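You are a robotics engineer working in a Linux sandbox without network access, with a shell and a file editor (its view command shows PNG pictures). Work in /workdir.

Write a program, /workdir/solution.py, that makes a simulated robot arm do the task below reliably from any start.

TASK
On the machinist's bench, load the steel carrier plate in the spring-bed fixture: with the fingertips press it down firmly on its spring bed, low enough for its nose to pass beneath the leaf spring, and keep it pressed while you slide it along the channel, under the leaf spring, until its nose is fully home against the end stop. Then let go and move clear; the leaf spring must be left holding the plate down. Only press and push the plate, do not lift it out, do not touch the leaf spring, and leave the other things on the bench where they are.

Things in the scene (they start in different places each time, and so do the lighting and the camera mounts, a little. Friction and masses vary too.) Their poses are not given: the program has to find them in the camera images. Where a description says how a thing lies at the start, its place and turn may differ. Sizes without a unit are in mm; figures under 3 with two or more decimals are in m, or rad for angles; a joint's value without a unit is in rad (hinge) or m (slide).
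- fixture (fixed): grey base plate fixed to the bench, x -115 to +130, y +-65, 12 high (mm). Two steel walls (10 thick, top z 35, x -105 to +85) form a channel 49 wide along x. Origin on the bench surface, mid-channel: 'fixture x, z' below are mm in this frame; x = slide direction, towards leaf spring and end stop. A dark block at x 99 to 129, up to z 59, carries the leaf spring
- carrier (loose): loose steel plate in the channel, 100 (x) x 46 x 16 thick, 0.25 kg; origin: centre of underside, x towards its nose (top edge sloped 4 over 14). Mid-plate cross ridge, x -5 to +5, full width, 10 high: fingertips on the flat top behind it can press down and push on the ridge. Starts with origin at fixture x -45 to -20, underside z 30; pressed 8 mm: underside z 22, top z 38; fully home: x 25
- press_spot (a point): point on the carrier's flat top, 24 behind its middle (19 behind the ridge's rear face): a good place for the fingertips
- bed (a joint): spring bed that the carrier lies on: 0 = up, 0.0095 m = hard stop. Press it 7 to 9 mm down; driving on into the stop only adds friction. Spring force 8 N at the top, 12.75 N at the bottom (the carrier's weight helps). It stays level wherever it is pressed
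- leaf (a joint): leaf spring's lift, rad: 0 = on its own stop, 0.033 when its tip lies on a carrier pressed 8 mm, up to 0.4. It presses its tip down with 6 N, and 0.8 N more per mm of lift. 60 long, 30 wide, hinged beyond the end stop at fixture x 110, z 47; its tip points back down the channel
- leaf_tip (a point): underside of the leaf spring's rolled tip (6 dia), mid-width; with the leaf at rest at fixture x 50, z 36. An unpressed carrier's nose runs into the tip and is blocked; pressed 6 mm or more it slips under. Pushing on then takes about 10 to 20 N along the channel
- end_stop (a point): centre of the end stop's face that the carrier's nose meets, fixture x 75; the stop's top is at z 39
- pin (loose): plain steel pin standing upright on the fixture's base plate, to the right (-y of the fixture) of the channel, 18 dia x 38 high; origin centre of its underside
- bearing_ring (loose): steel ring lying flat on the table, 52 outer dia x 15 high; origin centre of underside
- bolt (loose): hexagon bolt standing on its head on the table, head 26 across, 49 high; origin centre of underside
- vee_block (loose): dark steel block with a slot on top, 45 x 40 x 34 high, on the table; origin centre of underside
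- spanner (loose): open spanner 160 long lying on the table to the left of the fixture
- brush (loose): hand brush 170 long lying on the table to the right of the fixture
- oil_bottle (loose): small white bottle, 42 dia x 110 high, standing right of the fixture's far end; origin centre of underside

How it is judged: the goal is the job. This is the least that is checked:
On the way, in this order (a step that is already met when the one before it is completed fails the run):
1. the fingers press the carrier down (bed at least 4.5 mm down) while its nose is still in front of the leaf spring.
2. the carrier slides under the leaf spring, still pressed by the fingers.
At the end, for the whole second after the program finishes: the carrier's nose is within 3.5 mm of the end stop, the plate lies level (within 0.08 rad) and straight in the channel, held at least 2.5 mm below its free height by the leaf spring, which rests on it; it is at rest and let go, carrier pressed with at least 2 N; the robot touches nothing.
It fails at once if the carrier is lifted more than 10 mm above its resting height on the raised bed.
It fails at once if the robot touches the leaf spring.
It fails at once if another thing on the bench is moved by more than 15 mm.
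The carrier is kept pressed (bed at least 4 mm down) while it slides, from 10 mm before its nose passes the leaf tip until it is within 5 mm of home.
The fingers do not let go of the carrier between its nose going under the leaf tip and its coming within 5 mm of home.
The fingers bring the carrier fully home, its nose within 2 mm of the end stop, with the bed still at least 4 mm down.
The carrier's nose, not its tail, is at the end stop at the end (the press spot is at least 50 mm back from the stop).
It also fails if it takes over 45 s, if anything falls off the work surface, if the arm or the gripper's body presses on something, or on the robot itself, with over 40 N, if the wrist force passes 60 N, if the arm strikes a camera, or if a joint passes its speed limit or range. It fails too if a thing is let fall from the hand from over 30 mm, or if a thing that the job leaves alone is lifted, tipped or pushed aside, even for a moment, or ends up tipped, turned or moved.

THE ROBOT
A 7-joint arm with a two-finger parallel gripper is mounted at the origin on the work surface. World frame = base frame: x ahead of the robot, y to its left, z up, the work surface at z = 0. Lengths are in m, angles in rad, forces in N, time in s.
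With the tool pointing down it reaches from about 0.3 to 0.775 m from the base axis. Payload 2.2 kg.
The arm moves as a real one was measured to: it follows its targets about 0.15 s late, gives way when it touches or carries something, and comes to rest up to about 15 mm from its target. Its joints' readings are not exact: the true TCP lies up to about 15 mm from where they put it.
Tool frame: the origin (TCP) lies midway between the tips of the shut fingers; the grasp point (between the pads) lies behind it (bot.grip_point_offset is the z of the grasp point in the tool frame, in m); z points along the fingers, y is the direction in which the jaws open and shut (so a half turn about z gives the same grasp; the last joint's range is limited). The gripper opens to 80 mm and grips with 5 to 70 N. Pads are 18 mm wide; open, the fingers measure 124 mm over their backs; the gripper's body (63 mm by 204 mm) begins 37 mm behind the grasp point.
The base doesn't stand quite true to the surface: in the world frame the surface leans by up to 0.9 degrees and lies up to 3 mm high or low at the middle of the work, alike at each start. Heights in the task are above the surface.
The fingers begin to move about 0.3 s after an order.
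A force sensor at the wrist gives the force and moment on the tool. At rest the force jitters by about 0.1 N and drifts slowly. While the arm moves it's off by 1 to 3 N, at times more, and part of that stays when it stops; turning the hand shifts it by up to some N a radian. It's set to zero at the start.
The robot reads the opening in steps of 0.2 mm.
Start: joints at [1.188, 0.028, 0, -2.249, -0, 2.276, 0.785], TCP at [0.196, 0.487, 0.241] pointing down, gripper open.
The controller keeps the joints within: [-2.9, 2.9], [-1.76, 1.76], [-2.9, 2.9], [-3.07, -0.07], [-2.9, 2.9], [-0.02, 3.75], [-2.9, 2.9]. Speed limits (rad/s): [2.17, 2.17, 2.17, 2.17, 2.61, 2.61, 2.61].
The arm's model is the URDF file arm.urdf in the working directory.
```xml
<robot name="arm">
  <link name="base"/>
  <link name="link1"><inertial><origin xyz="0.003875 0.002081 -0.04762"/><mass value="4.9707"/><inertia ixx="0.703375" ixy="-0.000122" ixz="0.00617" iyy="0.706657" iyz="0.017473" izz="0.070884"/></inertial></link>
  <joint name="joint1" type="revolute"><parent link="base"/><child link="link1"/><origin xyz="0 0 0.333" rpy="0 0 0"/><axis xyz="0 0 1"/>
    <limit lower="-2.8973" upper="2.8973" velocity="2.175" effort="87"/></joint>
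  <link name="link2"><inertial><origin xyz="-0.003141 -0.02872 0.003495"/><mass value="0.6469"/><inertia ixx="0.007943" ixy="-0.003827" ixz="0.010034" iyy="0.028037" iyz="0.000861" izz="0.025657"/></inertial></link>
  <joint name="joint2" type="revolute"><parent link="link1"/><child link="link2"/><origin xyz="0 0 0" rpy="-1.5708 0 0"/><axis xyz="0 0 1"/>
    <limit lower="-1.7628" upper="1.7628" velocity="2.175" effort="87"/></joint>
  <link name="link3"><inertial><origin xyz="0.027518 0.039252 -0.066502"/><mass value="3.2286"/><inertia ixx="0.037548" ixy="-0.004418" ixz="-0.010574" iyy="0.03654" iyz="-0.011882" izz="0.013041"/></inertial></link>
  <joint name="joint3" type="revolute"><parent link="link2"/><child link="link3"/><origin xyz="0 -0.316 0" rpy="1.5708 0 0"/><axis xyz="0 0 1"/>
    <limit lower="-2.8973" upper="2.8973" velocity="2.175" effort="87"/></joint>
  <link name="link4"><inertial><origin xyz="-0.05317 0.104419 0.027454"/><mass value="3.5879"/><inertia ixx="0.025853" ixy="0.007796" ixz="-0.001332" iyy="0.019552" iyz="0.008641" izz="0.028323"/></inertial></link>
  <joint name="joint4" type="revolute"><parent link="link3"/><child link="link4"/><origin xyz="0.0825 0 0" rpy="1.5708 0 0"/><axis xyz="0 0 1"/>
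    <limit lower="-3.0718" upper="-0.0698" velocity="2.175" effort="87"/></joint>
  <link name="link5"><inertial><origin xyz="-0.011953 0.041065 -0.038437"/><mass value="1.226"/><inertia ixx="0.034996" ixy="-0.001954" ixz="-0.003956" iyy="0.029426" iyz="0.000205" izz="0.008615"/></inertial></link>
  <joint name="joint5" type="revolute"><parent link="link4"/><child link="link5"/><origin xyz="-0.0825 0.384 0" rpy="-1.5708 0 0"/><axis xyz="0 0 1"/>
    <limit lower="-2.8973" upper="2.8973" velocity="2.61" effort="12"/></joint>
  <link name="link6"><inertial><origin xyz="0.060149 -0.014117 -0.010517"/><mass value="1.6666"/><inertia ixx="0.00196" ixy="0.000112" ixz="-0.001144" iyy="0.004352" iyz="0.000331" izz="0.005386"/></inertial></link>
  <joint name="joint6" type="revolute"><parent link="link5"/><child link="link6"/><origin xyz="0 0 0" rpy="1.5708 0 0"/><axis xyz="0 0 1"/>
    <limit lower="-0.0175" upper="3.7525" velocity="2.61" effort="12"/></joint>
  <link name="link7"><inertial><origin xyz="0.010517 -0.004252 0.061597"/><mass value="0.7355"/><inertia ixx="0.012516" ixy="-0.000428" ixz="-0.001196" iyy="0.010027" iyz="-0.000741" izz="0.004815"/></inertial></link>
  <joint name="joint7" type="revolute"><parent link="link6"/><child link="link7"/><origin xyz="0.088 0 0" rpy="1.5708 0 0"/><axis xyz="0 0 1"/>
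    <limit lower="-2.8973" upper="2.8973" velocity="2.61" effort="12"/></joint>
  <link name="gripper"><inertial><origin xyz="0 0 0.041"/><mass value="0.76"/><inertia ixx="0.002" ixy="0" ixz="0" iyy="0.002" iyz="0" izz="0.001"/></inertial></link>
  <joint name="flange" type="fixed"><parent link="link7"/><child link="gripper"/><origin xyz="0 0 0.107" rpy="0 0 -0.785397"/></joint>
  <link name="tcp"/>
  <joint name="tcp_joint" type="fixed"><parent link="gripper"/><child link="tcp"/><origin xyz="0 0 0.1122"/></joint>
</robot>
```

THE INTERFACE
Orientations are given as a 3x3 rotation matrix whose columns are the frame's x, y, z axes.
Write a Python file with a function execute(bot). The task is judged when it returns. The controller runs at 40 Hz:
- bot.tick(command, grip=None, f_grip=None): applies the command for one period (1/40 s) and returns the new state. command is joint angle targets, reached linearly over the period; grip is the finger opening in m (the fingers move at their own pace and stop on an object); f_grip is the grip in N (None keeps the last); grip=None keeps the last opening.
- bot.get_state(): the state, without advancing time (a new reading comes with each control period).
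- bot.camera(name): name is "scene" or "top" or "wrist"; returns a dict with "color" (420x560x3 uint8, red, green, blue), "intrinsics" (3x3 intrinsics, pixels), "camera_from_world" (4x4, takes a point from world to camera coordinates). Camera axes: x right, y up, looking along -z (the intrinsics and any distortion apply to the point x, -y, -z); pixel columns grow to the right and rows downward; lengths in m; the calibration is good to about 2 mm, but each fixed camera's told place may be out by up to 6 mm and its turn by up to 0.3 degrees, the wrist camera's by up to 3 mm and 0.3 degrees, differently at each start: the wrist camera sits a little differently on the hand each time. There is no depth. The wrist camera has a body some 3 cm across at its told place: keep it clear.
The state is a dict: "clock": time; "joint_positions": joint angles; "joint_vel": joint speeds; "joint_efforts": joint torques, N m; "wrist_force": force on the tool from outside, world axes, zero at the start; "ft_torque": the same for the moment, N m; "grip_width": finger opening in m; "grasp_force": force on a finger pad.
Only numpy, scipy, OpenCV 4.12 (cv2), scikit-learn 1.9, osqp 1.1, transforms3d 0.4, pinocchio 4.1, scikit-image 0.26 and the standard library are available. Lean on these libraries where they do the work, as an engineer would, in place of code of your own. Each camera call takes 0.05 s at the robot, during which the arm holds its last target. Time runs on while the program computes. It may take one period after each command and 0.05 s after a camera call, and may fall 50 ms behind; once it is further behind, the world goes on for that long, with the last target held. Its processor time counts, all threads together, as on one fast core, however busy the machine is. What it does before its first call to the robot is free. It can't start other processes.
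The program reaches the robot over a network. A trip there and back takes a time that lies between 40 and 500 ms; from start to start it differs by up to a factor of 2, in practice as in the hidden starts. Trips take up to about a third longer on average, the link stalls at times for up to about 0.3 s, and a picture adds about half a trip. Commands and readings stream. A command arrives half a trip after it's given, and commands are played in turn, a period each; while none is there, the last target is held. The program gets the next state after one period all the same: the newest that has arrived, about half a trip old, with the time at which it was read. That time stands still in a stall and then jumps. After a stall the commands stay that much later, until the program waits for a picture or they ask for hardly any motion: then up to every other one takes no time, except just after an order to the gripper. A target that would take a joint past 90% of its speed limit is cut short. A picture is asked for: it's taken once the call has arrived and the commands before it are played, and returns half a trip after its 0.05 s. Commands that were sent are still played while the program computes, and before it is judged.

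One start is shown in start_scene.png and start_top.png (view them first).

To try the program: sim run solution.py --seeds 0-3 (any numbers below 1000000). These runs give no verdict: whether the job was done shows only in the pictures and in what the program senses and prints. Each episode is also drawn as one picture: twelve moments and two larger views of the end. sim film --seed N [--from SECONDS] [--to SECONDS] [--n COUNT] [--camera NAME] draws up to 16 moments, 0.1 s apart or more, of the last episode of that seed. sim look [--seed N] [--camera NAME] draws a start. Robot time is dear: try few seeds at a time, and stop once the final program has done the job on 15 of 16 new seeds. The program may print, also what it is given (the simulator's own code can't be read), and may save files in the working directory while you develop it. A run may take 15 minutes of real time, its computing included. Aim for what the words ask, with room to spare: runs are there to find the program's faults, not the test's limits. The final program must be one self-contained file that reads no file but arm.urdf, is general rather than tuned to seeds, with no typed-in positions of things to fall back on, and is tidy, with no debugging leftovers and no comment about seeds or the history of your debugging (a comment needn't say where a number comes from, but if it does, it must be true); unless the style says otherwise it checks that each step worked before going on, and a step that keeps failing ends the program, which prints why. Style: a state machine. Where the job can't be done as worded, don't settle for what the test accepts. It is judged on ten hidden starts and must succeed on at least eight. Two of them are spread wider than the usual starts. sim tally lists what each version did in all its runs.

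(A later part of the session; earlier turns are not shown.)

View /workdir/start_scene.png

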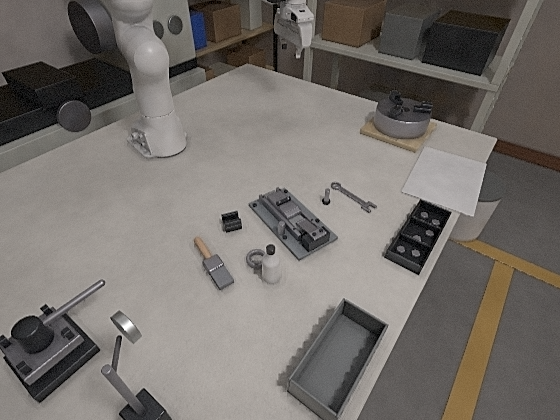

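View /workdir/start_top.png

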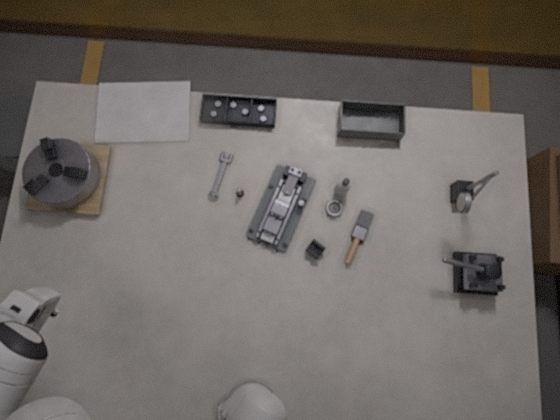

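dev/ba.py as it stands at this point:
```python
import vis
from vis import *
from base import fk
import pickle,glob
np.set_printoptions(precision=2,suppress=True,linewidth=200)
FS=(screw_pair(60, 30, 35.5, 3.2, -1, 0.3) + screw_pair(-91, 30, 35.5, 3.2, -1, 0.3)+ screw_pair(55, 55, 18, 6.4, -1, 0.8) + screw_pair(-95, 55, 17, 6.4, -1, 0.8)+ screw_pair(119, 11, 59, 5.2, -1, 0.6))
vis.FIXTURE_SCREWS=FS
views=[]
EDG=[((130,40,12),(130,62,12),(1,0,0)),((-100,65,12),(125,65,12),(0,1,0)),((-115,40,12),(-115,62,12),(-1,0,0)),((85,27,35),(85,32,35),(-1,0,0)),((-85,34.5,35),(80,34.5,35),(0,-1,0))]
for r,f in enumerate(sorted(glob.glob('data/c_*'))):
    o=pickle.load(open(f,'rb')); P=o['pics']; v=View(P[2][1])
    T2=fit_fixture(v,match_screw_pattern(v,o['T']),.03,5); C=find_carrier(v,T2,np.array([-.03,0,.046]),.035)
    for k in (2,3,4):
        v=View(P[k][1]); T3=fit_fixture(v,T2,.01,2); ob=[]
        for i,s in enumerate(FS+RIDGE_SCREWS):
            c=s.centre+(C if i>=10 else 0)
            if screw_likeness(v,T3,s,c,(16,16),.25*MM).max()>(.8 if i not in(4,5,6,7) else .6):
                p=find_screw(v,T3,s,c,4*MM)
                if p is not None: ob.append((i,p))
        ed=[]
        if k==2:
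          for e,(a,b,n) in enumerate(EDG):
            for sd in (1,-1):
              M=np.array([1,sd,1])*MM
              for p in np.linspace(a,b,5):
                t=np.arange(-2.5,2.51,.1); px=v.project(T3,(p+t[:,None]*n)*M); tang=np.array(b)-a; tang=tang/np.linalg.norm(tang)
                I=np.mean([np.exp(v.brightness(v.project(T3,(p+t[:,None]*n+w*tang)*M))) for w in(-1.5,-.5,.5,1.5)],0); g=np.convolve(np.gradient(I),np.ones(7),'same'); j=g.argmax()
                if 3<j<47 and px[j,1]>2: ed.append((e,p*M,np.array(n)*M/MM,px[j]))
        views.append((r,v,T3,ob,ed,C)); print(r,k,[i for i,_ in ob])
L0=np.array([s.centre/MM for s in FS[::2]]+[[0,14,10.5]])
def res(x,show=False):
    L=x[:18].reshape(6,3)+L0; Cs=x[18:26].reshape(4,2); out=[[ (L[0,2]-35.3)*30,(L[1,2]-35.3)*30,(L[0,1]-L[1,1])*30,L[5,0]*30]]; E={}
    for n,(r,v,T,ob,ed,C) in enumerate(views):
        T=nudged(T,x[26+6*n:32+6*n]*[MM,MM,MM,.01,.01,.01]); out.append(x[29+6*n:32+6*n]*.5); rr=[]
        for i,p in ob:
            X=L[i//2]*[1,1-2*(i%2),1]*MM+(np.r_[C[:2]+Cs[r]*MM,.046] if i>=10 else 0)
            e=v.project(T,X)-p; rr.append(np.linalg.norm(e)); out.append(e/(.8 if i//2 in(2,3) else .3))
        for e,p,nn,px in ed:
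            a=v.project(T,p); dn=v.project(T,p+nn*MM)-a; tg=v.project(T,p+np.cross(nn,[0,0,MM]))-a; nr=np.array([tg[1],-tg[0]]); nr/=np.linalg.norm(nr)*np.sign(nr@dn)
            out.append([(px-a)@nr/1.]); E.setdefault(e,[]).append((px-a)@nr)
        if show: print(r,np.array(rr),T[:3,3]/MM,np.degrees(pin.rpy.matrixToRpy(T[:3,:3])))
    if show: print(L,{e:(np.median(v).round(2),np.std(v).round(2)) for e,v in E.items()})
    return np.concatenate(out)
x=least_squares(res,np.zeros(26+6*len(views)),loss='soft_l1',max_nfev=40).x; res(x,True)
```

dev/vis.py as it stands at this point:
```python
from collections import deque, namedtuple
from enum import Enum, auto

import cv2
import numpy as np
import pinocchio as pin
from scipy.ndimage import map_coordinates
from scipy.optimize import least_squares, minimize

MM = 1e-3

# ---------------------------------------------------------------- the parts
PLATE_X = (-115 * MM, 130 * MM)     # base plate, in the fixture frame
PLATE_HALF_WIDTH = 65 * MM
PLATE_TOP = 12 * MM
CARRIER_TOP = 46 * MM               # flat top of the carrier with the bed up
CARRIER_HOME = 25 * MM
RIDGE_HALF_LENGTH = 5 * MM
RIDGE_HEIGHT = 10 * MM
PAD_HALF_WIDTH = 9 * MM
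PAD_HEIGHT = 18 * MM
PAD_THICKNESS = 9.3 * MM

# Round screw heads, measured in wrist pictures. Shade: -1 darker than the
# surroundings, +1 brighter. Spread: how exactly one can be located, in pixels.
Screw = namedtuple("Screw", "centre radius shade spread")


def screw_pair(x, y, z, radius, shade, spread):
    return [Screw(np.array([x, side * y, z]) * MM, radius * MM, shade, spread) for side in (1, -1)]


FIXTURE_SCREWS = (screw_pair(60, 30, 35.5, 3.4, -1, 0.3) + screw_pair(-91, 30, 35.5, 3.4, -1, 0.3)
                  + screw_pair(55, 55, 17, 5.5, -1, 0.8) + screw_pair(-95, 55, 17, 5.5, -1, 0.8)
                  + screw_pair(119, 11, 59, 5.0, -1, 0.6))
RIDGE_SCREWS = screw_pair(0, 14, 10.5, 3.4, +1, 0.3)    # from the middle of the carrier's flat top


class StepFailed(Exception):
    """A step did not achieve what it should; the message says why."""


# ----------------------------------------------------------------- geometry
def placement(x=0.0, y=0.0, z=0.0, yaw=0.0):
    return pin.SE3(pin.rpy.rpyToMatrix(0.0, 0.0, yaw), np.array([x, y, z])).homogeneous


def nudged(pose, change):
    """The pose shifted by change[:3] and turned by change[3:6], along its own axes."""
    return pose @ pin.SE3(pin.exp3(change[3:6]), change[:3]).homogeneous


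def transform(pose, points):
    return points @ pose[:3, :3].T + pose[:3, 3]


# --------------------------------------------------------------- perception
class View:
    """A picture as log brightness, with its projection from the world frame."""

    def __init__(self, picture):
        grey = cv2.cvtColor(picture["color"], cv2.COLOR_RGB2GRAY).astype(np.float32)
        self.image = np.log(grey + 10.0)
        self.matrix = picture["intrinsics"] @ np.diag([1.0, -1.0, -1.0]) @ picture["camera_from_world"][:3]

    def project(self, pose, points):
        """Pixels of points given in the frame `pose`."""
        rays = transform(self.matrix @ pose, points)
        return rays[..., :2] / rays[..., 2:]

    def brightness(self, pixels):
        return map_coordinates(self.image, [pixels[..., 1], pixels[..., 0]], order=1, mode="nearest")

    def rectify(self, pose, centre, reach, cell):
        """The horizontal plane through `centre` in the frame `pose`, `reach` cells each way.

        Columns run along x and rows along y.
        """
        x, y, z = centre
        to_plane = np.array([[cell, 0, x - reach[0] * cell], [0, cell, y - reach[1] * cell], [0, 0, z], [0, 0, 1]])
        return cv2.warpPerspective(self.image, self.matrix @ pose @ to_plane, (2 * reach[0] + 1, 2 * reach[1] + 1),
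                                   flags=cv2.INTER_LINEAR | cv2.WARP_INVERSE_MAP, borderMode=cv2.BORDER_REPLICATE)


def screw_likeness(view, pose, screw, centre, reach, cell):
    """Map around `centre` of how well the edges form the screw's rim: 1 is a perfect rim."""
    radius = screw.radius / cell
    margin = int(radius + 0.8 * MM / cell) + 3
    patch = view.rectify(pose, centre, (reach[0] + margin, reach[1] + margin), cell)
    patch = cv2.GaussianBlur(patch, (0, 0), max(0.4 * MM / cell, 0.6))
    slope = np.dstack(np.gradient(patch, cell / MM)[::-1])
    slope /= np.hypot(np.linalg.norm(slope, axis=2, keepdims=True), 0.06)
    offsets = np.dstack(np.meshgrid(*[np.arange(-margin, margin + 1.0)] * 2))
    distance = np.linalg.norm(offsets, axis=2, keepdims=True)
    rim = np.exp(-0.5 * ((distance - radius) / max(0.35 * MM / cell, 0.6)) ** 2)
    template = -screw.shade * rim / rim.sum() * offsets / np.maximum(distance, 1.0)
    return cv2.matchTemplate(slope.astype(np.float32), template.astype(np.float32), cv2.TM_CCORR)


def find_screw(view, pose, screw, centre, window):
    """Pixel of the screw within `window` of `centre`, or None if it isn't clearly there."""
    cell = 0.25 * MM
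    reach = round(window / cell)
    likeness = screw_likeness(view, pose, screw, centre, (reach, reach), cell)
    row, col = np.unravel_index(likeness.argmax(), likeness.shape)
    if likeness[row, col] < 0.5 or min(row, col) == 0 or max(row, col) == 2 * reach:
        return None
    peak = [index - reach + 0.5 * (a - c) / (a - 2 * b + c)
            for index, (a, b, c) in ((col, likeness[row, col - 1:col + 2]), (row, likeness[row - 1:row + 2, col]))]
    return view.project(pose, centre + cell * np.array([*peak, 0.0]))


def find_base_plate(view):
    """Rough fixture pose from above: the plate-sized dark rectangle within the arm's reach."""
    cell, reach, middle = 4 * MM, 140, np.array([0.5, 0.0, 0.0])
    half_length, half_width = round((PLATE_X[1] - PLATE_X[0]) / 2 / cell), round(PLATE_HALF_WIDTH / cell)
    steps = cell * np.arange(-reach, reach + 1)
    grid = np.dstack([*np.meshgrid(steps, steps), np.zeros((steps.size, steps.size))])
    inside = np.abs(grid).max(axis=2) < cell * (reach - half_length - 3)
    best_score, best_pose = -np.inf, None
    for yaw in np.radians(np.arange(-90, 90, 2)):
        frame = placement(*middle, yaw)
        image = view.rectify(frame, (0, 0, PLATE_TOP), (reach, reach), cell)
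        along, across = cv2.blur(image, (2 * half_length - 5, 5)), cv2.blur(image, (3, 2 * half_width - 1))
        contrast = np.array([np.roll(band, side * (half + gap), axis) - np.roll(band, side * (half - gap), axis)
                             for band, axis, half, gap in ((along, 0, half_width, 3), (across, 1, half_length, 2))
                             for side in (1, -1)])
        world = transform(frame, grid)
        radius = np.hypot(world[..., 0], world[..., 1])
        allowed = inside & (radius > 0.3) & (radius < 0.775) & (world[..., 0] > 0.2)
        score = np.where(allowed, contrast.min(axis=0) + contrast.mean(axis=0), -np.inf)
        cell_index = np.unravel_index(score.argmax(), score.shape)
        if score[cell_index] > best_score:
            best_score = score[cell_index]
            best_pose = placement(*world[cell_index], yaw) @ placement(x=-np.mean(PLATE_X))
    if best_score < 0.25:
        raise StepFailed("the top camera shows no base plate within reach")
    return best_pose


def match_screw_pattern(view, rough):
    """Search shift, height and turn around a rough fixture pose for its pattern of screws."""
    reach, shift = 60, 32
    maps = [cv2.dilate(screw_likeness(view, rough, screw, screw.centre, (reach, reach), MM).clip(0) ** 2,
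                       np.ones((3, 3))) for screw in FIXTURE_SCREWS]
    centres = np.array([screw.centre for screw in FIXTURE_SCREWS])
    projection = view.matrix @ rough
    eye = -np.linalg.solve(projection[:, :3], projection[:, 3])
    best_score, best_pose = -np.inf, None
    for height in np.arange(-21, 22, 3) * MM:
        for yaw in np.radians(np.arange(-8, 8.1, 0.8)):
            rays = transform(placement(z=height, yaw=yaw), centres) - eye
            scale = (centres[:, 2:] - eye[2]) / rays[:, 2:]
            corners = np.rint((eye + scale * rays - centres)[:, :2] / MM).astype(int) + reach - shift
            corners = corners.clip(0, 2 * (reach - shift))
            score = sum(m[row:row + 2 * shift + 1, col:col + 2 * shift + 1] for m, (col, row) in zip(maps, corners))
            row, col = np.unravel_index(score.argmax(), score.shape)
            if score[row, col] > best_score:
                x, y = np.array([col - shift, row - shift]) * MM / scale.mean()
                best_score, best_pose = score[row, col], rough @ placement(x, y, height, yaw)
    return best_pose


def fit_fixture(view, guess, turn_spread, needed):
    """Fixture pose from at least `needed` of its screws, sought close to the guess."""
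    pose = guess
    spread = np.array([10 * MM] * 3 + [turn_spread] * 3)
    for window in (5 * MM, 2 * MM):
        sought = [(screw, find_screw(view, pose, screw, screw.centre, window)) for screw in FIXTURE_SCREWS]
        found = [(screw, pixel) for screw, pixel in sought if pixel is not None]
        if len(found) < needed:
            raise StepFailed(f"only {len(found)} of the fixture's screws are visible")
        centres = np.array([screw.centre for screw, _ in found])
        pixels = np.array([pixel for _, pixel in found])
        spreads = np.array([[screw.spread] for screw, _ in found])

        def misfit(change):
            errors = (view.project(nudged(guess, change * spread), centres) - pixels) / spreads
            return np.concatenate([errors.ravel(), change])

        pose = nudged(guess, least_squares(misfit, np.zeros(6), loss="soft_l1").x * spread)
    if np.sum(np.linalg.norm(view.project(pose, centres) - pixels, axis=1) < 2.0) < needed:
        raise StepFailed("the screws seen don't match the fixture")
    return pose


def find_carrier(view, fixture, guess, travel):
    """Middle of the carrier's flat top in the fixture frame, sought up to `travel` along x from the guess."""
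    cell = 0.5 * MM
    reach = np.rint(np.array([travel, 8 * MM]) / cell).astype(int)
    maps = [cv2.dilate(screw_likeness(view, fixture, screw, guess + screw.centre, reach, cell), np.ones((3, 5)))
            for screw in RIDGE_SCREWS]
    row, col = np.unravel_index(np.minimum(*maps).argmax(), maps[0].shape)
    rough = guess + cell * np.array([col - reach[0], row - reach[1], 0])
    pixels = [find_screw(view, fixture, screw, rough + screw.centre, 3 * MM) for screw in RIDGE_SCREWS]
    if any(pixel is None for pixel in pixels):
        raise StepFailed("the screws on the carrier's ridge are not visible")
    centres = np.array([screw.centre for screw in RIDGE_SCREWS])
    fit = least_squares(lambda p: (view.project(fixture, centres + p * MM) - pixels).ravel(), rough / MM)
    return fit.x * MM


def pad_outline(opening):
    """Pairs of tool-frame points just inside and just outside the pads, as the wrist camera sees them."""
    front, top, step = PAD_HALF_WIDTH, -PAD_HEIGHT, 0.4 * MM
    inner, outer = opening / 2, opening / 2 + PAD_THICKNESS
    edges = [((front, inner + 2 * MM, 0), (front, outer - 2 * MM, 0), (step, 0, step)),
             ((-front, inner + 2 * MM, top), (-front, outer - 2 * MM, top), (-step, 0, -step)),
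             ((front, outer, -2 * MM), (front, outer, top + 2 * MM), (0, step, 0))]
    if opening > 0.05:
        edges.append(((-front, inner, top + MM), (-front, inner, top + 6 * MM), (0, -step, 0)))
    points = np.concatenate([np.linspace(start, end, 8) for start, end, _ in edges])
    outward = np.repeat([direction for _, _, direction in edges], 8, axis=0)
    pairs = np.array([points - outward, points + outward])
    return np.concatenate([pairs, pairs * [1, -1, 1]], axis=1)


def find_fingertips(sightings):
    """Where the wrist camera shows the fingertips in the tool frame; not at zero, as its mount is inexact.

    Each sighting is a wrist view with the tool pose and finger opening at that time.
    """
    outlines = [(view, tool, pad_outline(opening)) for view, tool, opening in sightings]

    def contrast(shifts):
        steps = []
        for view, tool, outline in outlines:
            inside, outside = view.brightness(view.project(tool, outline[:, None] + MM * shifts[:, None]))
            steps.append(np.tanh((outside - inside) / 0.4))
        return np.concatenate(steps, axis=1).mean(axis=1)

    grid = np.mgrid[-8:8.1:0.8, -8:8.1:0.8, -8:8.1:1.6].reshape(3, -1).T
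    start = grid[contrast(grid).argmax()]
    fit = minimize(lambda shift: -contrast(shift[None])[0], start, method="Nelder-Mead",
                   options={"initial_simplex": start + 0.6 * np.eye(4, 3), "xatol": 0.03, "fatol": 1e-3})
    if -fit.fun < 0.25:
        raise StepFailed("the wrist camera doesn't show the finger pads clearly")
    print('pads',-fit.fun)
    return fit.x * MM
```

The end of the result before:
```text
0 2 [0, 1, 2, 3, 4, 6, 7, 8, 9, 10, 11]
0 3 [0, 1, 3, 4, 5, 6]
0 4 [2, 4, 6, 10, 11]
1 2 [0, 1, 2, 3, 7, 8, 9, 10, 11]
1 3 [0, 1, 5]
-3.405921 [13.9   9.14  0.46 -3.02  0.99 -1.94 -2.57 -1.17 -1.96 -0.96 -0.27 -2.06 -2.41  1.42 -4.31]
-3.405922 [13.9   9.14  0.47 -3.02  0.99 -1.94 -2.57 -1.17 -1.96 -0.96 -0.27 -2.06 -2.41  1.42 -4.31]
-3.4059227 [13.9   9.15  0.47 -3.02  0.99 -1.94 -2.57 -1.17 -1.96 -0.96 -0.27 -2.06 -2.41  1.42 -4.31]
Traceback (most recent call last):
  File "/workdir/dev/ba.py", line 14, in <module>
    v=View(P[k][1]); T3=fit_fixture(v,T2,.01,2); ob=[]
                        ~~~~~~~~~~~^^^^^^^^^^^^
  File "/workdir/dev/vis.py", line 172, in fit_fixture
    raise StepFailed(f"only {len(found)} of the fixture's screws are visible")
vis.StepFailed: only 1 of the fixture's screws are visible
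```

```bash
cd /workdir; export OMP_NUM_THREADS=1; python - <<'E'
s=open('dev/ba.py').read()
s=s.replace("T3=fit_fixture(v,T2,.01,2); ob=[]","T3=T2; ob=[]").replace("(16,16)","(26,26)").replace("c,4*MM)","c,6.5*MM)").replace("out.append(x[29+6*n:32+6*n]*.5)","out.append(x[29+6*n:32+6*n]*1.5)")
open('dev/ba.py','w').write(s)
E
python dev/ba.py
```

```text
0 2 [0, 1, 2, 3, 4, 6, 7, 8, 9, 10, 11]
0 3 [0, 3, 4, 5]
0 4 [2, 4, 6, 7, 10, 11]
1 2 [0, 1, 2, 3, 7, 8, 9, 10, 11]
1 3 [0, 1, 5]
1 4 [3, 10, 11]
2 2 [0, 1, 2, 3, 4, 5, 6, 7, 8, 9, 10, 11]
2 3 [0, 1, 4, 5]
2 4 [2, 3, 4, 5, 6, 7, 10, 11]
3 2 [0, 1, 2, 3, 4, 5, 6, 7, 8, 9, 10, 11]
3 3 [0, 4, 5, 6]
3 4 [3, 6, 7, 10, 11]
0 [0.12 0.18 0.09 0.32 1.18 0.29 0.51 0.09 0.15 0.29 0.09] [511.29  27.41   1.41] [ -0.6   -1.18 -22.2 ]
0 [0.09 0.04 0.35 0.59] [510.86  29.88   1.9 ] [ -0.65  -0.73 -22.15]
0 [0.2  0.5  0.31 0.19 0.08 0.21] [512.34  31.57   2.53] [ -0.59  -1.06 -22.14]
1 [0.14 0.13 0.13 0.11 0.33 0.12 0.43 0.1  0.14] [494.43 213.77   0.56] [-1.03 -0.37 27.  ]
1 [0.03 0.06 0.54] [493.5  215.22   1.57] [-1.24  0.19 27.19]
1 [0.11 0.11 0.09] [493.01 217.47   0.1 ] [-1.13 -0.06 27.22]
2 [0.16 0.11 0.14 0.41 0.69 0.25 0.77 0.23 0.49 0.26 0.3  0.15] [478.26  58.72   1.12] [ -0.81  -1.04 -14.25]
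2 [0.04 0.06 0.19 0.63] [477.94  60.78   2.55] [ -0.85  -0.3  -14.13]
2 [0.41 0.48 3.73 1.07 1.13 1.98 0.62 0.41] [477.45  63.17  -1.1 ] [ -0.87   0.   -14.36]
3 [0.14 0.23 0.13 0.1  0.23 0.27 0.3  0.44 0.05 0.04 0.2  0.13] [514.9  108.64   3.07] [ -0.7   -1.31 -22.74]
3 [0.03 0.3  0.34 0.5 ] [514.32 110.47   3.51] [ -0.78  -1.16 -22.55]
3 [0.14 0.38 4.81 0.16 0.21] [514.91 113.2    2.53] [ -0.18  -0.84 -22.69]
[[ 60.12  29.77  35.3 ]
 [-91.01  29.76  35.3 ]
 [ 54.97  55.76  13.27]
 [-98.1   56.23  10.64]
 [118.66  11.1   57.65]
 [ -0.    14.32   8.7 ]] {0: (np.float64(0.38), np.float64(0.58)), 1: (np.float64(0.34), np.float64(0.97)), 2: (np.float64(-0.07), np.float64(0.25)), 3: (np.float64(0.41), np.float64(0.48)), 4: (np.float64(0.21), np.float64(0.41))}
```

```bash
cd /workdir; python - <<'E'
s=open('dev/vis.py').read()
a=s.index('# ---------------------------------------------------------------- the parts'); b=s.index('class StepFailed')
body=s[b:].replace("    print('pads',-fit.fun)\n","")
head='''"""Load the carrier plate in the spring-bed fixture.

The top camera finds the fixture roughly and the wrist camera finds it exactly, by its screws.
The shut fingertips then press the carrier down just behind its ridge, slide it under the leaf
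spring to the end stop, let go and rise clear. `Loader` is the state machine that does this.
"""
from collections import deque, namedtuple
from enum import Enum, auto

import cv2
import numpy as np
import pinocchio as pin
from scipy.ndimage import map_coordinates
from scipy.optimize import least_squares, minimize

MM = 1e-3
PERIOD = 1 / 40

# The parts. The fixture frame has x along the channel and z up from the bench.
PLATE_X = (-115 * MM, 130 * MM)
PLATE_HALF_WIDTH = 65 * MM
PLATE_TOP = 12 * MM
CARRIER_TOP = 46 * MM               # the carrier's flat top with the bed up
CARRIER_HOME = 25 * MM
RIDGE_HALF_LENGTH = 5 * MM
PAD_HALF_WIDTH = 9 * MM

# The dark finger pads as measured in wrist pictures; z is in the tool frame.
PAD_Z = (-1.85 * MM, -15.75 * MM)
PAD_THICKNESS = 9.15 * MM

# Round screw heads as measured in wrist pictures; shade is -1 for dark ones and +1 for bright ones.
Screw = namedtuple("Screw", "centre radius shade")


def screw_pair(x, y, z, radius, shade):
    return [Screw(np.array([x, side * y, z]) * MM, radius * MM, shade) for side in (1, -1)]


FAR_WALL_SCREWS = screw_pair(60, 29.75, 35.3, 3.3, -1)
NEAR_WALL_SCREWS = screw_pair(-91, 29.75, 35.3, 3.2, -1)
BLOCK_SCREWS = screw_pair(118.6, 11.1, 58, 5.2, -1)
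FIXTURE_SCREWS = FAR_WALL_SCREWS + NEAR_WALL_SCREWS + BLOCK_SCREWS
RIDGE_SCREWS = screw_pair(0, 14.25, 10.3, 3.4, +1)      # from the middle of the carrier's flat top

# The job.
SURVEY_POINT = np.array([20, 0, 215]) * MM      # fingertips here: the wrist camera sees the whole fixture
SIGHTING_HEIGHT = 72 * MM
RIDGE_GAP = 3.5 * MM                # between the pads and the ridge when they land
PRESS_DEPTH = 8 * MM
TOUCH_FORCE = 2.5                   # well below what moves the bed
PRESS_FORCE_LIMIT = 20.0
SEATING_FORCE = 7.0                 # on top of the sliding friction
PUSH_FORCE_LIMIT = 34.0
HOME_TOLERANCE = 1.5 * MM
ATTEMPTS = 3


'''
a=body.index('def fit_fixture'); b=body.index('def find_carrier')
body=body[:a]+'''def fit_fixture(view, guess, screws, needed, turn_spread):
    """Fixture pose from at least `needed` of the given screws, sought close to the guess."""
    pose = guess
    spread, pixel_spread = np.array([20 * MM] * 3 + [turn_spread] * 3), 0.3
    for window in (9 * MM, 3 * MM):
        sought = [(screw.centre, find_screw(view, pose, screw, screw.centre, window)) for screw in screws]
        found = [(centre, pixel) for centre, pixel in sought if pixel is not None]
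        if len(found) < needed:
            raise StepFailed(f"only {len(found)} of the fixture's screws are visible")
        centres, pixels = map(np.array, zip(*found))

        def misfit(change):
            errors = view.project(nudged(guess, change * spread), centres) - pixels
            return np.concatenate([errors.ravel() / pixel_spread, change])

        pose = nudged(guess, least_squares(misfit, np.zeros(6), loss="soft_l1").x * spread)
    if np.sum(np.linalg.norm(view.project(pose, centres) - pixels, axis=1) < 2.0) < needed:
        raise StepFailed("the screws seen don't match the fixture")
    return pose


'''+body[b:]
body=body.replace("front, top, step = PAD_HALF_WIDTH, -PAD_HEIGHT, 0.4 * MM","front, (tip, top), step = PAD_HALF_WIDTH, PAD_Z, 0.4 * MM")
body=body.replace("((front, inner + 2 * MM, 0), (front, outer - 2 * MM, 0)","((front, inner + 2 * MM, tip), (front, outer - 3 * MM, tip)").replace("(-front, outer - 2 * MM, top)","(-front, outer - 3 * MM, top)").replace("((front, outer, -2 * MM)","((front, outer, tip - 2 * MM)")
body=body.replace("edges.append(((-front, inner, top + MM), (-front, inner, top + 6 * MM), (0, -step, 0)))","face = inner + 0.5 * MM\n        edges.append(((-front, face, top + MM), (-front, face, top + 5 * MM), (0, -step, 0)))")
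tail='''

# ---------------------------------------------------------------------- arm
class Arm:
    """Moves the fingertips accurately with an arm that is soft, late and has sticky joints.

    The targets sent are the wanted joint angles plus what it takes to overcome joint friction
    and most of the contact force, plus PI feedback on what remains.
    """

    # Approximate stiffness and friction, identified from the arm's logged motion.
    JOINT_STIFFNESS = np.diag([40.0, 30, 50, 25, 35, 25, 10])
    FLANGE_STIFFNESS = np.diag([750.0] * 3 + [15.0] * 3)
    JOINT_FRICTION = np.array([0.8, 1.0, 0.55, 0.75, 0.3, 0.3, 0.45])
    DELAY_PERIODS = 5
    LAG = 0.08

    PROPORTIONAL_GAIN = 0.5
    INTEGRAL_GAIN = 3.5
    LOAD_SHARE = 0.6
    LOAD_SMOOTHING = 0.06

    def __init__(self, bot):
        self.bot = bot
        self.model = pin.buildModelFromUrdf("arm.urdf")
        self.data = self.model.createData()
        self.tcp, self.flange = self.model.getFrameId("tcp"), self.model.getFrameId("gripper")
        self.state = bot.get_state()
        self.wanted = np.array(self.state["joint_positions"])
        self.expected = self.wanted.copy()
        self.recent = deque([self.wanted] * self.DELAY_PERIODS, self.DELAY_PERIODS)
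        self.heading = np.zeros(7)
        self.trim = np.zeros(7)
        self.load = np.zeros(3)
        self.force_zero = None          # set while working in contact
        self.fingertips = np.zeros(3)   # in the tool frame

    def tool_pose(self, joints):
        pin.framesForwardKinematics(self.model, self.data, joints)
        return self.data.oMf[self.tcp].homogeneous

    def jacobian(self, joints, frame):
        return pin.computeFrameJacobian(self.model, self.data, joints, frame, pin.LOCAL_WORLD_ALIGNED)

    @property
    def position(self):
        """Where the fingertips are."""
        return transform(self.tool_pose(self.state["joint_positions"]), self.fingertips)

    @property
    def wanted_position(self):
        return transform(self.tool_pose(self.wanted), self.fingertips)

    @property
    def force(self):
        """Contact force on the fingertips."""
        return np.zeros(3) if self.force_zero is None else self.state["wrist_force"] - self.force_zero

    def solve(self, position, rotation):
        """Joint angles that put the fingertips there, with the elbow up."""
        joints = self.wanted.copy()
        for _ in range(100):
            pose = self.tool_pose(joints)
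            error = np.concatenate([position - rotation @ self.fingertips - pose[:3, 3],
                                    pin.log3(rotation @ pose[:3, :3].T), [-joints[2]]])
            if np.abs(error).max() < 1e-5:
                if np.all((joints > self.model.lowerPositionLimit + 0.1)
                          & (joints < self.model.upperPositionLimit - 0.1)):
                    return joints
                break
            change = np.linalg.solve(np.vstack([self.jacobian(joints, self.tcp), np.eye(7)[2]]), error)
            joints += change * min(1.0, 0.2 / np.abs(change).max())
        raise StepFailed(f"the arm can't reach {position.round(3)}")

    def step(self, joints):
        """Follow the wanted joint angles for one period."""
        change, self.wanted = joints - self.wanted, joints
        self.heading += (np.sign(change) - self.heading) * np.minimum(np.abs(change) / 5e-4, 1.0)
        self.load += (self.force - self.load) * PERIOD / (self.LOAD_SMOOTHING + PERIOD)
        error = np.clip(self.expected - self.state["joint_positions"], -0.02, 0.02)
        if np.abs(self.expected - joints).max() < 0.04:
            self.trim = np.clip(self.trim + self.INTEGRAL_GAIN * PERIOD * error, -0.15, 0.15)
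        flange = self.jacobian(joints, self.flange)
        stiffness = self.JOINT_STIFFNESS + flange.T @ self.FLANGE_STIFFNESS @ flange
        torque = self.JOINT_FRICTION * self.heading - self.LOAD_SHARE * self.load @ self.jacobian(joints, self.tcp)[:3]
        targets = joints + self.trim + self.PROPORTIONAL_GAIN * error + np.linalg.solve(stiffness, torque)

        # Hold still through a stall of the link, and as long again for the backlog to clear.
        stalled = 0
        while not self.send(targets):
            stalled += 1
        for _ in range(stalled):
            self.send(targets)

    def send(self, targets):
        """Send the targets with the fingers shut; true if a new reading came back."""
        clock = self.state["clock"]
        self.state = self.bot.tick(targets, grip=0.0, f_grip=40.0)
        self.recent.append(self.wanted)
        self.expected += (self.recent[0] - self.expected) * PERIOD / (self.LAG + PERIOD)
        return self.state["clock"] > clock

    def hold(self, duration):
        for _ in range(round(duration / PERIOD)):
            self.step(self.wanted)

    def move(self, position, rotation, tolerance):
        """Move through free space and come to rest within the tolerance."""
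        start, goal = self.wanted, self.solve(position, rotation)
        duration = 0.5 + 1.7 * np.sqrt(np.abs(goal - start).max())
        for phase in np.linspace(0, 1, round(duration / PERIOD))[1:]:
            self.step(start + (goal - start) * phase ** 3 * (10 - 15 * phase + 6 * phase ** 2))
        self.hold(0.35)
        for _ in range(round(2.5 / PERIOD)):
            if np.linalg.norm(self.position - position) < tolerance and np.abs(self.state["joint_vel"]).max() < 0.008:
                return
            self.step(goal)
        raise StepFailed(f"the arm stays {np.linalg.norm(self.position - position) / MM:.1f} mm from its target")

    def glide(self, position, rotation, speed, until=lambda: False):
        """Move in a straight line; stop early and return true as soon as `until()` holds."""
        start = self.wanted_position
        periods = int(np.linalg.norm(position - start) / speed / PERIOD) + 1
        for point in np.linspace(start, position, periods + 1)[1:]:
            if until():
                return True
            self.step(self.solve(point, rotation))
        return until()

    def begin_contact(self):
        """Zero the force reading and note the trim that holds the unloaded arm."""
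        readings = []
        for _ in range(6):
            self.step(self.wanted)
            readings.append(self.state["wrist_force"])
        self.force_zero = np.mean(readings, axis=0)
        self.free_trim = self.trim.copy()

    def end_contact(self, rotation):
        """Take the load off the fingertips where they are."""
        start, goal, trim = self.wanted, self.solve(self.position, rotation), self.trim.copy()
        self.force_zero = None
        load = self.load.copy()
        for phase in np.linspace(0, 1, round(0.6 / PERIOD)):
            self.trim = trim + (self.free_trim - trim) * phase
            self.load = load * (1 - phase)
            self.step(start + (goal - start) * phase)

    def look(self, camera):
        view = View(self.bot.camera(camera))
        self.state = self.bot.get_state()
        return view


# ------------------------------------------------------------ state machine
class State(Enum):
    LOCATE = auto()
    SURVEY = auto()
    SIGHT_HOME = auto()
    SIGHT_RIDGE = auto()
    TOUCH = auto()
    PRESS = auto()
    SLIDE = auto()
    RELEASE = auto()
    INSPECT = auto()
    DONE = auto()
    FAILED = auto()


class Loader:
    """Each state has a method that does its step, checks it and returns the next state.

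    A step that fails raises StepFailed and is tried again, at most ATTEMPTS times.
    """

    def __init__(self, bot):
        self.arm = Arm(bot)
        self.sightings = []     # of the finger pads
        self.fixture = None     # pose in the world
        self.carrier = None     # middle of its flat top, in the fixture frame
        self.home = None        # where that point belongs with the bed up, in the world
        self.track = None       # frame at that point now, with x towards home
        self.travel = None      # from there to home
        self.touch_height = None

    def run(self):
        steps = {State.LOCATE: self.locate, State.SURVEY: self.survey, State.SIGHT_HOME: self.sight_home,
                 State.SIGHT_RIDGE: self.sight_ridge, State.TOUCH: self.touch, State.PRESS: self.press,
                 State.SLIDE: self.slide, State.RELEASE: self.release, State.INSPECT: self.inspect}
        failures = dict.fromkeys(steps, 0)
        state = State.LOCATE
        while state in steps:
            try:
                state = steps[state]()
            except StepFailed as reason:
                failures[state] += 1
                print(f"{state.name} failed (attempt {failures[state]} of {ATTEMPTS}): {reason}")
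                state = self.recover(state) if failures[state] < ATTEMPTS else self.give_up(state, reason)

    def recover(self, state):
        """The state to go on with after this one failed."""
        if state in (State.TOUCH, State.PRESS):
            self.lift_off()
            return State.SIGHT_RIDGE
        return state

    def give_up(self, state, reason):
        print(f"Giving up at {state.name}: {reason}")
        if self.arm.force_zero is not None:
            self.lift_off()
        return State.FAILED

    @property
    def hand(self):
        """Tool rotation: square to the fixture, with the wrist camera ahead of the fingers."""
        return self.fixture[:3, :3] @ np.diag([1.0, -1.0, -1.0])

    @property
    def position(self):
        """The fingertips in the track frame."""
        return transform(np.linalg.inv(self.track), self.arm.position)

    @property
    def push_force(self):
        return -self.arm.force @ self.track[:3, 0]

    @property
    def press_force(self):
        return self.arm.force @ self.track[:3, 2]

    def hover(self, point, tolerance):
        """Move to a point of the fixture frame and take a wrist picture."""
        self.arm.move(transform(self.fixture, np.array(point)), self.hand, tolerance)
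        return self.arm.look("wrist")

    def glide(self, x, z, speed, until=lambda: False):
        """Glide to a point of the track frame."""
        return self.arm.glide(transform(self.track, np.array([x, 0.0, z])), self.hand, speed, until)

    def note_pads(self, view):
        state = self.arm.state
        self.sightings.append((view, self.arm.tool_pose(state["joint_positions"]), state["grip_width"]))

    def lift_off(self):
        """Unload the fingertips, then rise, backing away from the ridge so as not to drag it up."""
        if self.arm.force_zero is not None:
            self.arm.end_contact(self.hand)
        x, _, z = self.position
        self.glide(x - 3 * MM, z + 4 * MM, 15 * MM)
        self.glide(x - 6 * MM, SIGHTING_HEIGHT - CARRIER_TOP, 50 * MM)

    def locate(self):
        self.fixture = find_base_plate(self.arm.look("top"))
        self.note_pads(self.arm.look("wrist"))
        return State.SURVEY

    def survey(self):
        view = self.hover(SURVEY_POINT, 8 * MM)
        if self.arm.state["grip_width"] > 3 * MM:
            raise StepFailed("the fingers have not shut")
        self.fixture = fit_fixture(view, match_screw_pattern(view, self.fixture), FIXTURE_SCREWS, 4, 0.02)
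        self.carrier = find_carrier(view, self.fixture, np.array([-32 * MM, 0, CARRIER_TOP]), 35 * MM)
        self.note_pads(view)
        self.arm.fingertips = find_fingertips(self.sightings)
        return State.SIGHT_HOME

    def sight_home(self):
        """The joint readings err differently from place to place, so look from where the slide will end."""
        view = self.hover((CARRIER_HOME - RIDGE_HALF_LENGTH - PAD_HALF_WIDTH, 0, SIGHTING_HEIGHT), 4 * MM)
        self.fixture = fit_fixture(view, self.fixture, FAR_WALL_SCREWS, 2, 0.002)
        self.home = transform(self.fixture, np.array([CARRIER_HOME, 0, CARRIER_TOP]))
        return State.SIGHT_RIDGE

    def sight_ridge(self):
        view = self.hover((self.carrier[0] + LANDING_X, 0, SIGHTING_HEIGHT), 3 * MM)
        self.carrier = find_carrier(view, self.fixture, self.carrier * [1, 0, 0] + [0, 0, CARRIER_TOP], 10 * MM)
        start = transform(self.fixture, self.carrier)
        self.travel = np.linalg.norm(self.home - start)
        along = (self.home - start) / self.travel
        if along @ self.fixture[:3, 0] < np.cos(0.2):
            raise StepFailed("the carrier doesn't lie in line with the channel")
        across = np.cross(self.fixture[:3, 2], along)
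        across /= np.linalg.norm(across)
        self.track = pin.SE3(np.column_stack([along, across, np.cross(along, across)]), start).homogeneous
        return State.TOUCH

    def touch(self):
        self.arm.begin_contact()

        def touching():
            return self.press_force > TOUCH_FORCE

        if not (self.glide(LANDING_X, 14 * MM, 20 * MM, touching) or self.glide(LANDING_X, 4 * MM, 14 * MM, touching)
                or self.glide(LANDING_X, -9 * MM, 7 * MM, touching)):
            raise StepFailed("the fingertips didn't meet the carrier")
        self.touch_height = self.position[2]
        if self.touch_height > 5 * MM:
            raise StepFailed(f"the fingertips met something {self.touch_height / MM:.0f} mm above the carrier")
        return State.PRESS

    def press(self):
        if self.glide(LANDING_X, self.touch_height - PRESS_DEPTH, 8 * MM, lambda: self.press_force > PRESS_FORCE_LIMIT):
            raise StepFailed("the carrier won't go down")
        for _ in range(8):
            self.arm.hold(0.25)
            depth = self.touch_height - self.position[2]
            if abs(depth - PRESS_DEPTH) < 0.8 * MM and TOUCH_FORCE < self.press_force < PRESS_FORCE_LIMIT:
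                return State.SLIDE
        raise StepFailed(f"pressed {depth / MM:.1f} mm with {self.press_force:.1f} N")

    def slide(self):
        end = self.travel - RIDGE_HALF_LENGTH - PAD_HALF_WIDTH
        z = self.touch_height - PRESS_DEPTH
        limit = PUSH_FORCE_LIMIT
        if not self.glide(end - 5 * MM, z, 12 * MM, lambda: self.push_force > limit):
            limit = min(limit, -self.arm.load @ self.track[:3, 0] + SEATING_FORCE)
            self.glide(end + 8 * MM, z, 6 * MM, lambda: self.push_force > limit)
        short = CARRIER_HOME - self.see_carrier(self.arm.look("wrist"))[0]
        if short > HOME_TOLERANCE:
            raise StepFailed(f"the carrier stopped {short / MM:.1f} mm short of home at {self.push_force:.0f} N")
        return State.RELEASE

    def see_carrier(self, view):
        fixture = fit_fixture(view, self.fixture, FAR_WALL_SCREWS, 2, 0.002)
        return find_carrier(view, fixture, np.array([CARRIER_HOME, 0, CARRIER_TOP - PRESS_DEPTH]), 15 * MM)

    def release(self):
        self.lift_off()
        return State.INSPECT

    def inspect(self):
        x, _, z = self.see_carrier(self.hover((0, 0, SIGHTING_HEIGHT + 10 * MM), 6 * MM))
        short, depth = CARRIER_HOME - x, CARRIER_TOP - z
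        if short > HOME_TOLERANCE or depth < 2.5 * MM:
            raise StepFailed(f"the carrier lies {short / MM:.1f} mm short of home, {depth / MM:.1f} mm down")
        print(f"Loaded: the carrier lies {short / MM:.1f} mm from home, held {depth / MM:.1f} mm down.")
        return State.DONE


def execute(bot):
    Loader(bot).run()
'''
head=head.replace("PRESS_DEPTH =","LANDING_X = -(RIDGE_HALF_LENGTH + RIDGE_GAP + PAD_HALF_WIDTH)\nPRESS_DEPTH =")
open('solution.py','w').write(head+body+tail)
E
cat > dev/osim.py <<'E'
import sys; sys.path.insert(0,'/workdir')
import numpy as np, pinocchio as pin, solution as S
from collections import deque
MM=1e-3
class Bot:
    def __init__(s,q,T,delay=4,mu=.45,fs=1.):
        s.m=pin.buildModelFromUrdf('arm.urdf'); s.d=s.m.createData(); s.q=q.copy(); s.v=np.zeros(7); s.t=0; s.T=T; s.cq=deque([q.copy()]*delay); s.c=q.copy(); s.F=np.zeros(3)
        s.fr=np.array([.85,1.15,.58,.8,.35,.35,.53])*fs; s.f=np.zeros(7); s.cx=-.035; s.mu=mu; s.log=[]; s.ay=None; s.noise=np.zeros(3); s.rng=np.random.default_rng(0)
    def get_state(s): return dict(clock=s.t,joint_positions=s.q.copy(),joint_vel=s.v.copy(),wrist_force=s.F+s.noise,grip_width=0)
    def tick(s,c,**k):
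        s.cq.append(c.copy()); c1=s.cq.popleft(); m,d=s.m,s.d; n=25; h=.001
        Jf=pin.computeFrameJacobian(m,d,s.q,m.getFrameId('gripper'),pin.LOCAL_WORLD_ALIGNED); J=pin.computeFrameJacobian(m,d,s.q,m.getFrameId('tcp'),pin.LOCAL_WORLD_ALIGNED)[:3]
        K=S.Arm.JOINT_STIFFNESS+Jf.T@S.Arm.FLANGE_STIFFNESS@Jf; D=np.diag([4,6,5,5,3,2,1.])+Jf.T@np.diag([37]*3+[2]*3)@Jf
        M=pin.crba(m,d,s.q); M=np.triu(M)+np.triu(M,1).T+.1*np.eye(7); A=np.linalg.inv(M+h*D)
        pin.framesForwardKinematics(m,d,s.q); p0=d.oMf[m.getFrameId('tcp')].translation.copy(); q0=s.q.copy(); R=s.T[:3,:3]
        for i in range(n):
            p=R.T@(p0+J@(s.q-q0)-s.T[:3,3]); vv=R.T@J@s.v; dep=.046-p[2]; F=np.zeros(3)
            if dep>0:
                leaf=np.clip((s.cx+.050-.054)/.002,0,1)*(6+800*max(0,.010-dep)); 
                N=max(0,min(3e4*dep,5.55+500*dep-leaf)+3e4*max(0,dep-.0095)); F[2]=max(0,N-20*vv[2])
                if s.ay is None: s.ay=p[1]; s.cx=p[0]+.014
                res=s.mu*(N+2.45+2*leaf)+leaf*.3*(s.cx<.014); pen=p[0]+.014-s.cx
                if 2e4*abs(pen)>res: s.cx=min(.025,p[0]+.014-np.sign(pen)*res/2e4)
                F[0]=-2e4*(p[0]+.014-s.cx); fy=np.clip(-5e3*(p[1]-s.ay),-2,2); s.ay=p[1]+fy/5e3; F[1]=fy
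            s.F=R@F; tau=K@(s.c+(c1-s.c)*(i+1)/n-s.q)-D@s.v+J.T@s.F+np.array([0,1.3,0,-.5,0,-.3,0])
            v=s.v+h*A@(tau+s.f)
            for it in range(2):
                for j in range(7):
                    nf=min(s.fr[j],max(-s.fr[j],s.f[j]-v[j]/(h*A[j,j]))); v+=h*A[:,j]*(nf-s.f[j]); s.f[j]=nf
            s.v=v; s.q=s.q+h*v
        s.noise+=-.1*s.noise+s.rng.normal(size=3)*.12
        s.c=c1; s.t+=.025; s.log.append(np.r_[s.t,p/MM,F]); return s.get_state()
def run(delay=4,x=.55,y=0,yaw=.4,fs=1,**g):
    for k,v in g.items(): setattr(S.Arm,k,v)
    T=S.placement(x,y,0,yaw); b=Bot(np.array([0,0,0,-2.2,0,2.2,.8]),T,delay); L=S.Loader(b); L.fixture=T
    q=L.arm.solve(S.transform(T,np.array([.02,0,.215])),L.hand); b=Bot(q,T,delay,fs=fs); L=S.Loader(b); L.fixture=T; L.arm.hold(1)
    L.arm.move(S.transform(T,np.array([.011,0,.072])),L.hand,.004); L.arm.move(S.transform(T,np.array([-.0525,0,.072])),L.hand,.003); t0=b.t
    L.track=T@S.placement(-.035,0,.046); L.travel=.06; L.arm.look=lambda c:None; L.see_carrier=lambda v:[b.cx]
    L.touch(); e=L.position/MM-[-17.5,0,0]; L.press(); n=len(b.log); L.slide(); n2=len(b.log); L.release(); a=np.array(b.log); sl=a[n:n2]
    return f"t {t0:.1f} {b.t:.1f} land {e.round(1)} depth {(46-sl[:,3]).min():.1f}..{(46-sl[:,3]).max():.1f} sd {sl[:,3].std():.2f} y {abs(sl[:,2]).max():.1f} Fx {-a[:,4].min():.0f} Fz {a[n:,6].max():.0f} cx {b.cx/MM:.1f}"
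def job(a):
    try: return a,run(**a)
    except S.StepFailed as e: return a,str(e)
if __name__=='__main__':
    from multiprocessing import Pool
    A=[dict(delay=d,PROPORTIONAL_GAIN=kp,INTEGRAL_GAIN=ki,LOAD_SHARE=al,**w) for kp,ki,al in ((.5,3.5,.6),(.3,2.5,.6),(.5,3.5,.8),(.3,2.5,.85),(.8,4.5,.6),(.3,3.5,.4)) for d,w in ((4,{}),(6,dict(x=.45,y=.2,yaw=-.2,fs=1.2)),(6,dict(x=.62,y=-.1,yaw=0,fs=.8)))]
    for a,r in Pool(4).imap(job,A): print(list(a.values()),r)
E
OMP_NUM_THREADS=1 python dev/osim.py
```

```text
[4, 0.5, 3.5, 0.6] t 4.4 15.9 land [-0.1  0.  -0.1] depth 7.6..9.6 sd 0.44 y 0.2 Fx 16 Fz 10 cx 25.0
[6, 0.5, 3.5, 0.6, 0.45, 0.2, -0.2, 1.2] t 5.5 16.9 land [-0.2  0.  -0.1] depth 7.6..9.6 sd 0.47 y 0.3 Fx 17 Fz 10 cx 25.0
[6, 0.5, 3.5, 0.6, 0.62, -0.1, 0, 0.8] t 4.5 15.9 land [ 0.2  0.  -0.1] depth 7.6..9.6 sd 0.49 y 0.2 Fx 17 Fz 11 cx 25.0
[4, 0.3, 2.5, 0.6] t 4.4 15.9 land [-0.2  0.  -0.1] depth 7.7..9.6 sd 0.47 y 0.3 Fx 17 Fz 10 cx 25.0
[6, 0.3, 2.5, 0.6, 0.45, 0.2, -0.2, 1.2] t 5.5 17.1 land [-0.2 -0.1 -0.1] depth 7.6..9.6 sd 0.52 y 1.3 Fx 18 Fz 10 cx 25.0
[6, 0.3, 2.5, 0.6, 0.62, -0.1, 0, 0.8] t 5.1 16.6 land [-1.   0.1 -0.1] depth 7.9..9.6 sd 0.49 y 0.3 Fx 18 Fz 11 cx 25.0
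[4, 0.5, 3.5, 0.8] t 4.4 15.8 land [-0.2 -0.1 -0.1] depth 7.5..9.6 sd 0.44 y 0.3 Fx 16 Fz 10 cx 25.0
[6, 0.5, 3.5, 0.8, 0.45, 0.2, -0.2, 1.2] t 5.5 16.7 land [-0.3 -0.1 -0.1] depth 7.6..9.6 sd 0.48 y 0.5 Fx 20 Fz 10 cx 25.0
[6, 0.5, 3.5, 0.8, 0.62, -0.1, 0, 0.8] t 4.5 15.6 land [ 0.2 -0.  -0.2] depth 7.2..9.6 sd 0.56 y 0.3 Fx 17 Fz 12 cx 25.0
[4, 0.3, 2.5, 0.85] t 4.4 15.8 land [-0.2 -0.  -0.2] depth 7.6..9.6 sd 0.45 y 0.3 Fx 17 Fz 10 cx 25.0
[6, 0.3, 2.5, 0.85, 0.45, 0.2, -0.2, 1.2] t 5.5 16.5 land [-0.2 -0.1 -0.1] depth 7.5..9.6 sd 0.61 y 2.6 Fx 14 Fz 11 cx 25.0
[6, 0.3, 2.5, 0.85, 0.62, -0.1, 0, 0.8] t 5.1 16.5 land [-1.1  0.2 -0.1] depth 7.5..9.6 sd 0.53 y 0.4 Fx 18 Fz 11 cx 25.0
[4, 0.8, 4.5, 0.6] t 4.7 16.1 land [ 0.8 -0.2 -0.4] depth 7.4..9.7 sd 0.47 y 0.3 Fx 15 Fz 13 cx 25.0
[6, 0.8, 4.5, 0.6, 0.45, 0.2, -0.2, 1.2] t 4.6 15.8 land [ 0.2 -0.  -0.2] depth 7.0..9.9 sd 0.61 y 1.6 Fx 19 Fz 19 cx 25.0
[6, 0.8, 4.5, 0.6, 0.62, -0.1, 0, 0.8] t 5.6 17.1 land [-1.3  0.3 -0.9] depth 7.9..9.8 sd 0.49 y 0.3 Fx 19 Fz 18 cx 25.0
[4, 0.3, 3.5, 0.4] t 4.4 15.9 land [-0.4  0.1 -0.1] depth 7.6..9.6 sd 0.48 y 0.3 Fx 16 Fz 10 cx 25.0
[6, 0.3, 3.5, 0.4, 0.45, 0.2, -0.2, 1.2] t 5.6 17.2 land [-1.2 -0.9 -0.1] depth 7.1..9.6 sd 0.58 y 0.3 Fx 18 Fz 10 cx 25.0
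[6, 0.3, 3.5, 0.4, 0.62, -0.1, 0, 0.8] t 4.6 16.1 land [-2.3  0.4 -0.1] depth 7.7..9.6 sd 0.52 y 0.3 Fx 18 Fz 11 cx 25.0
```

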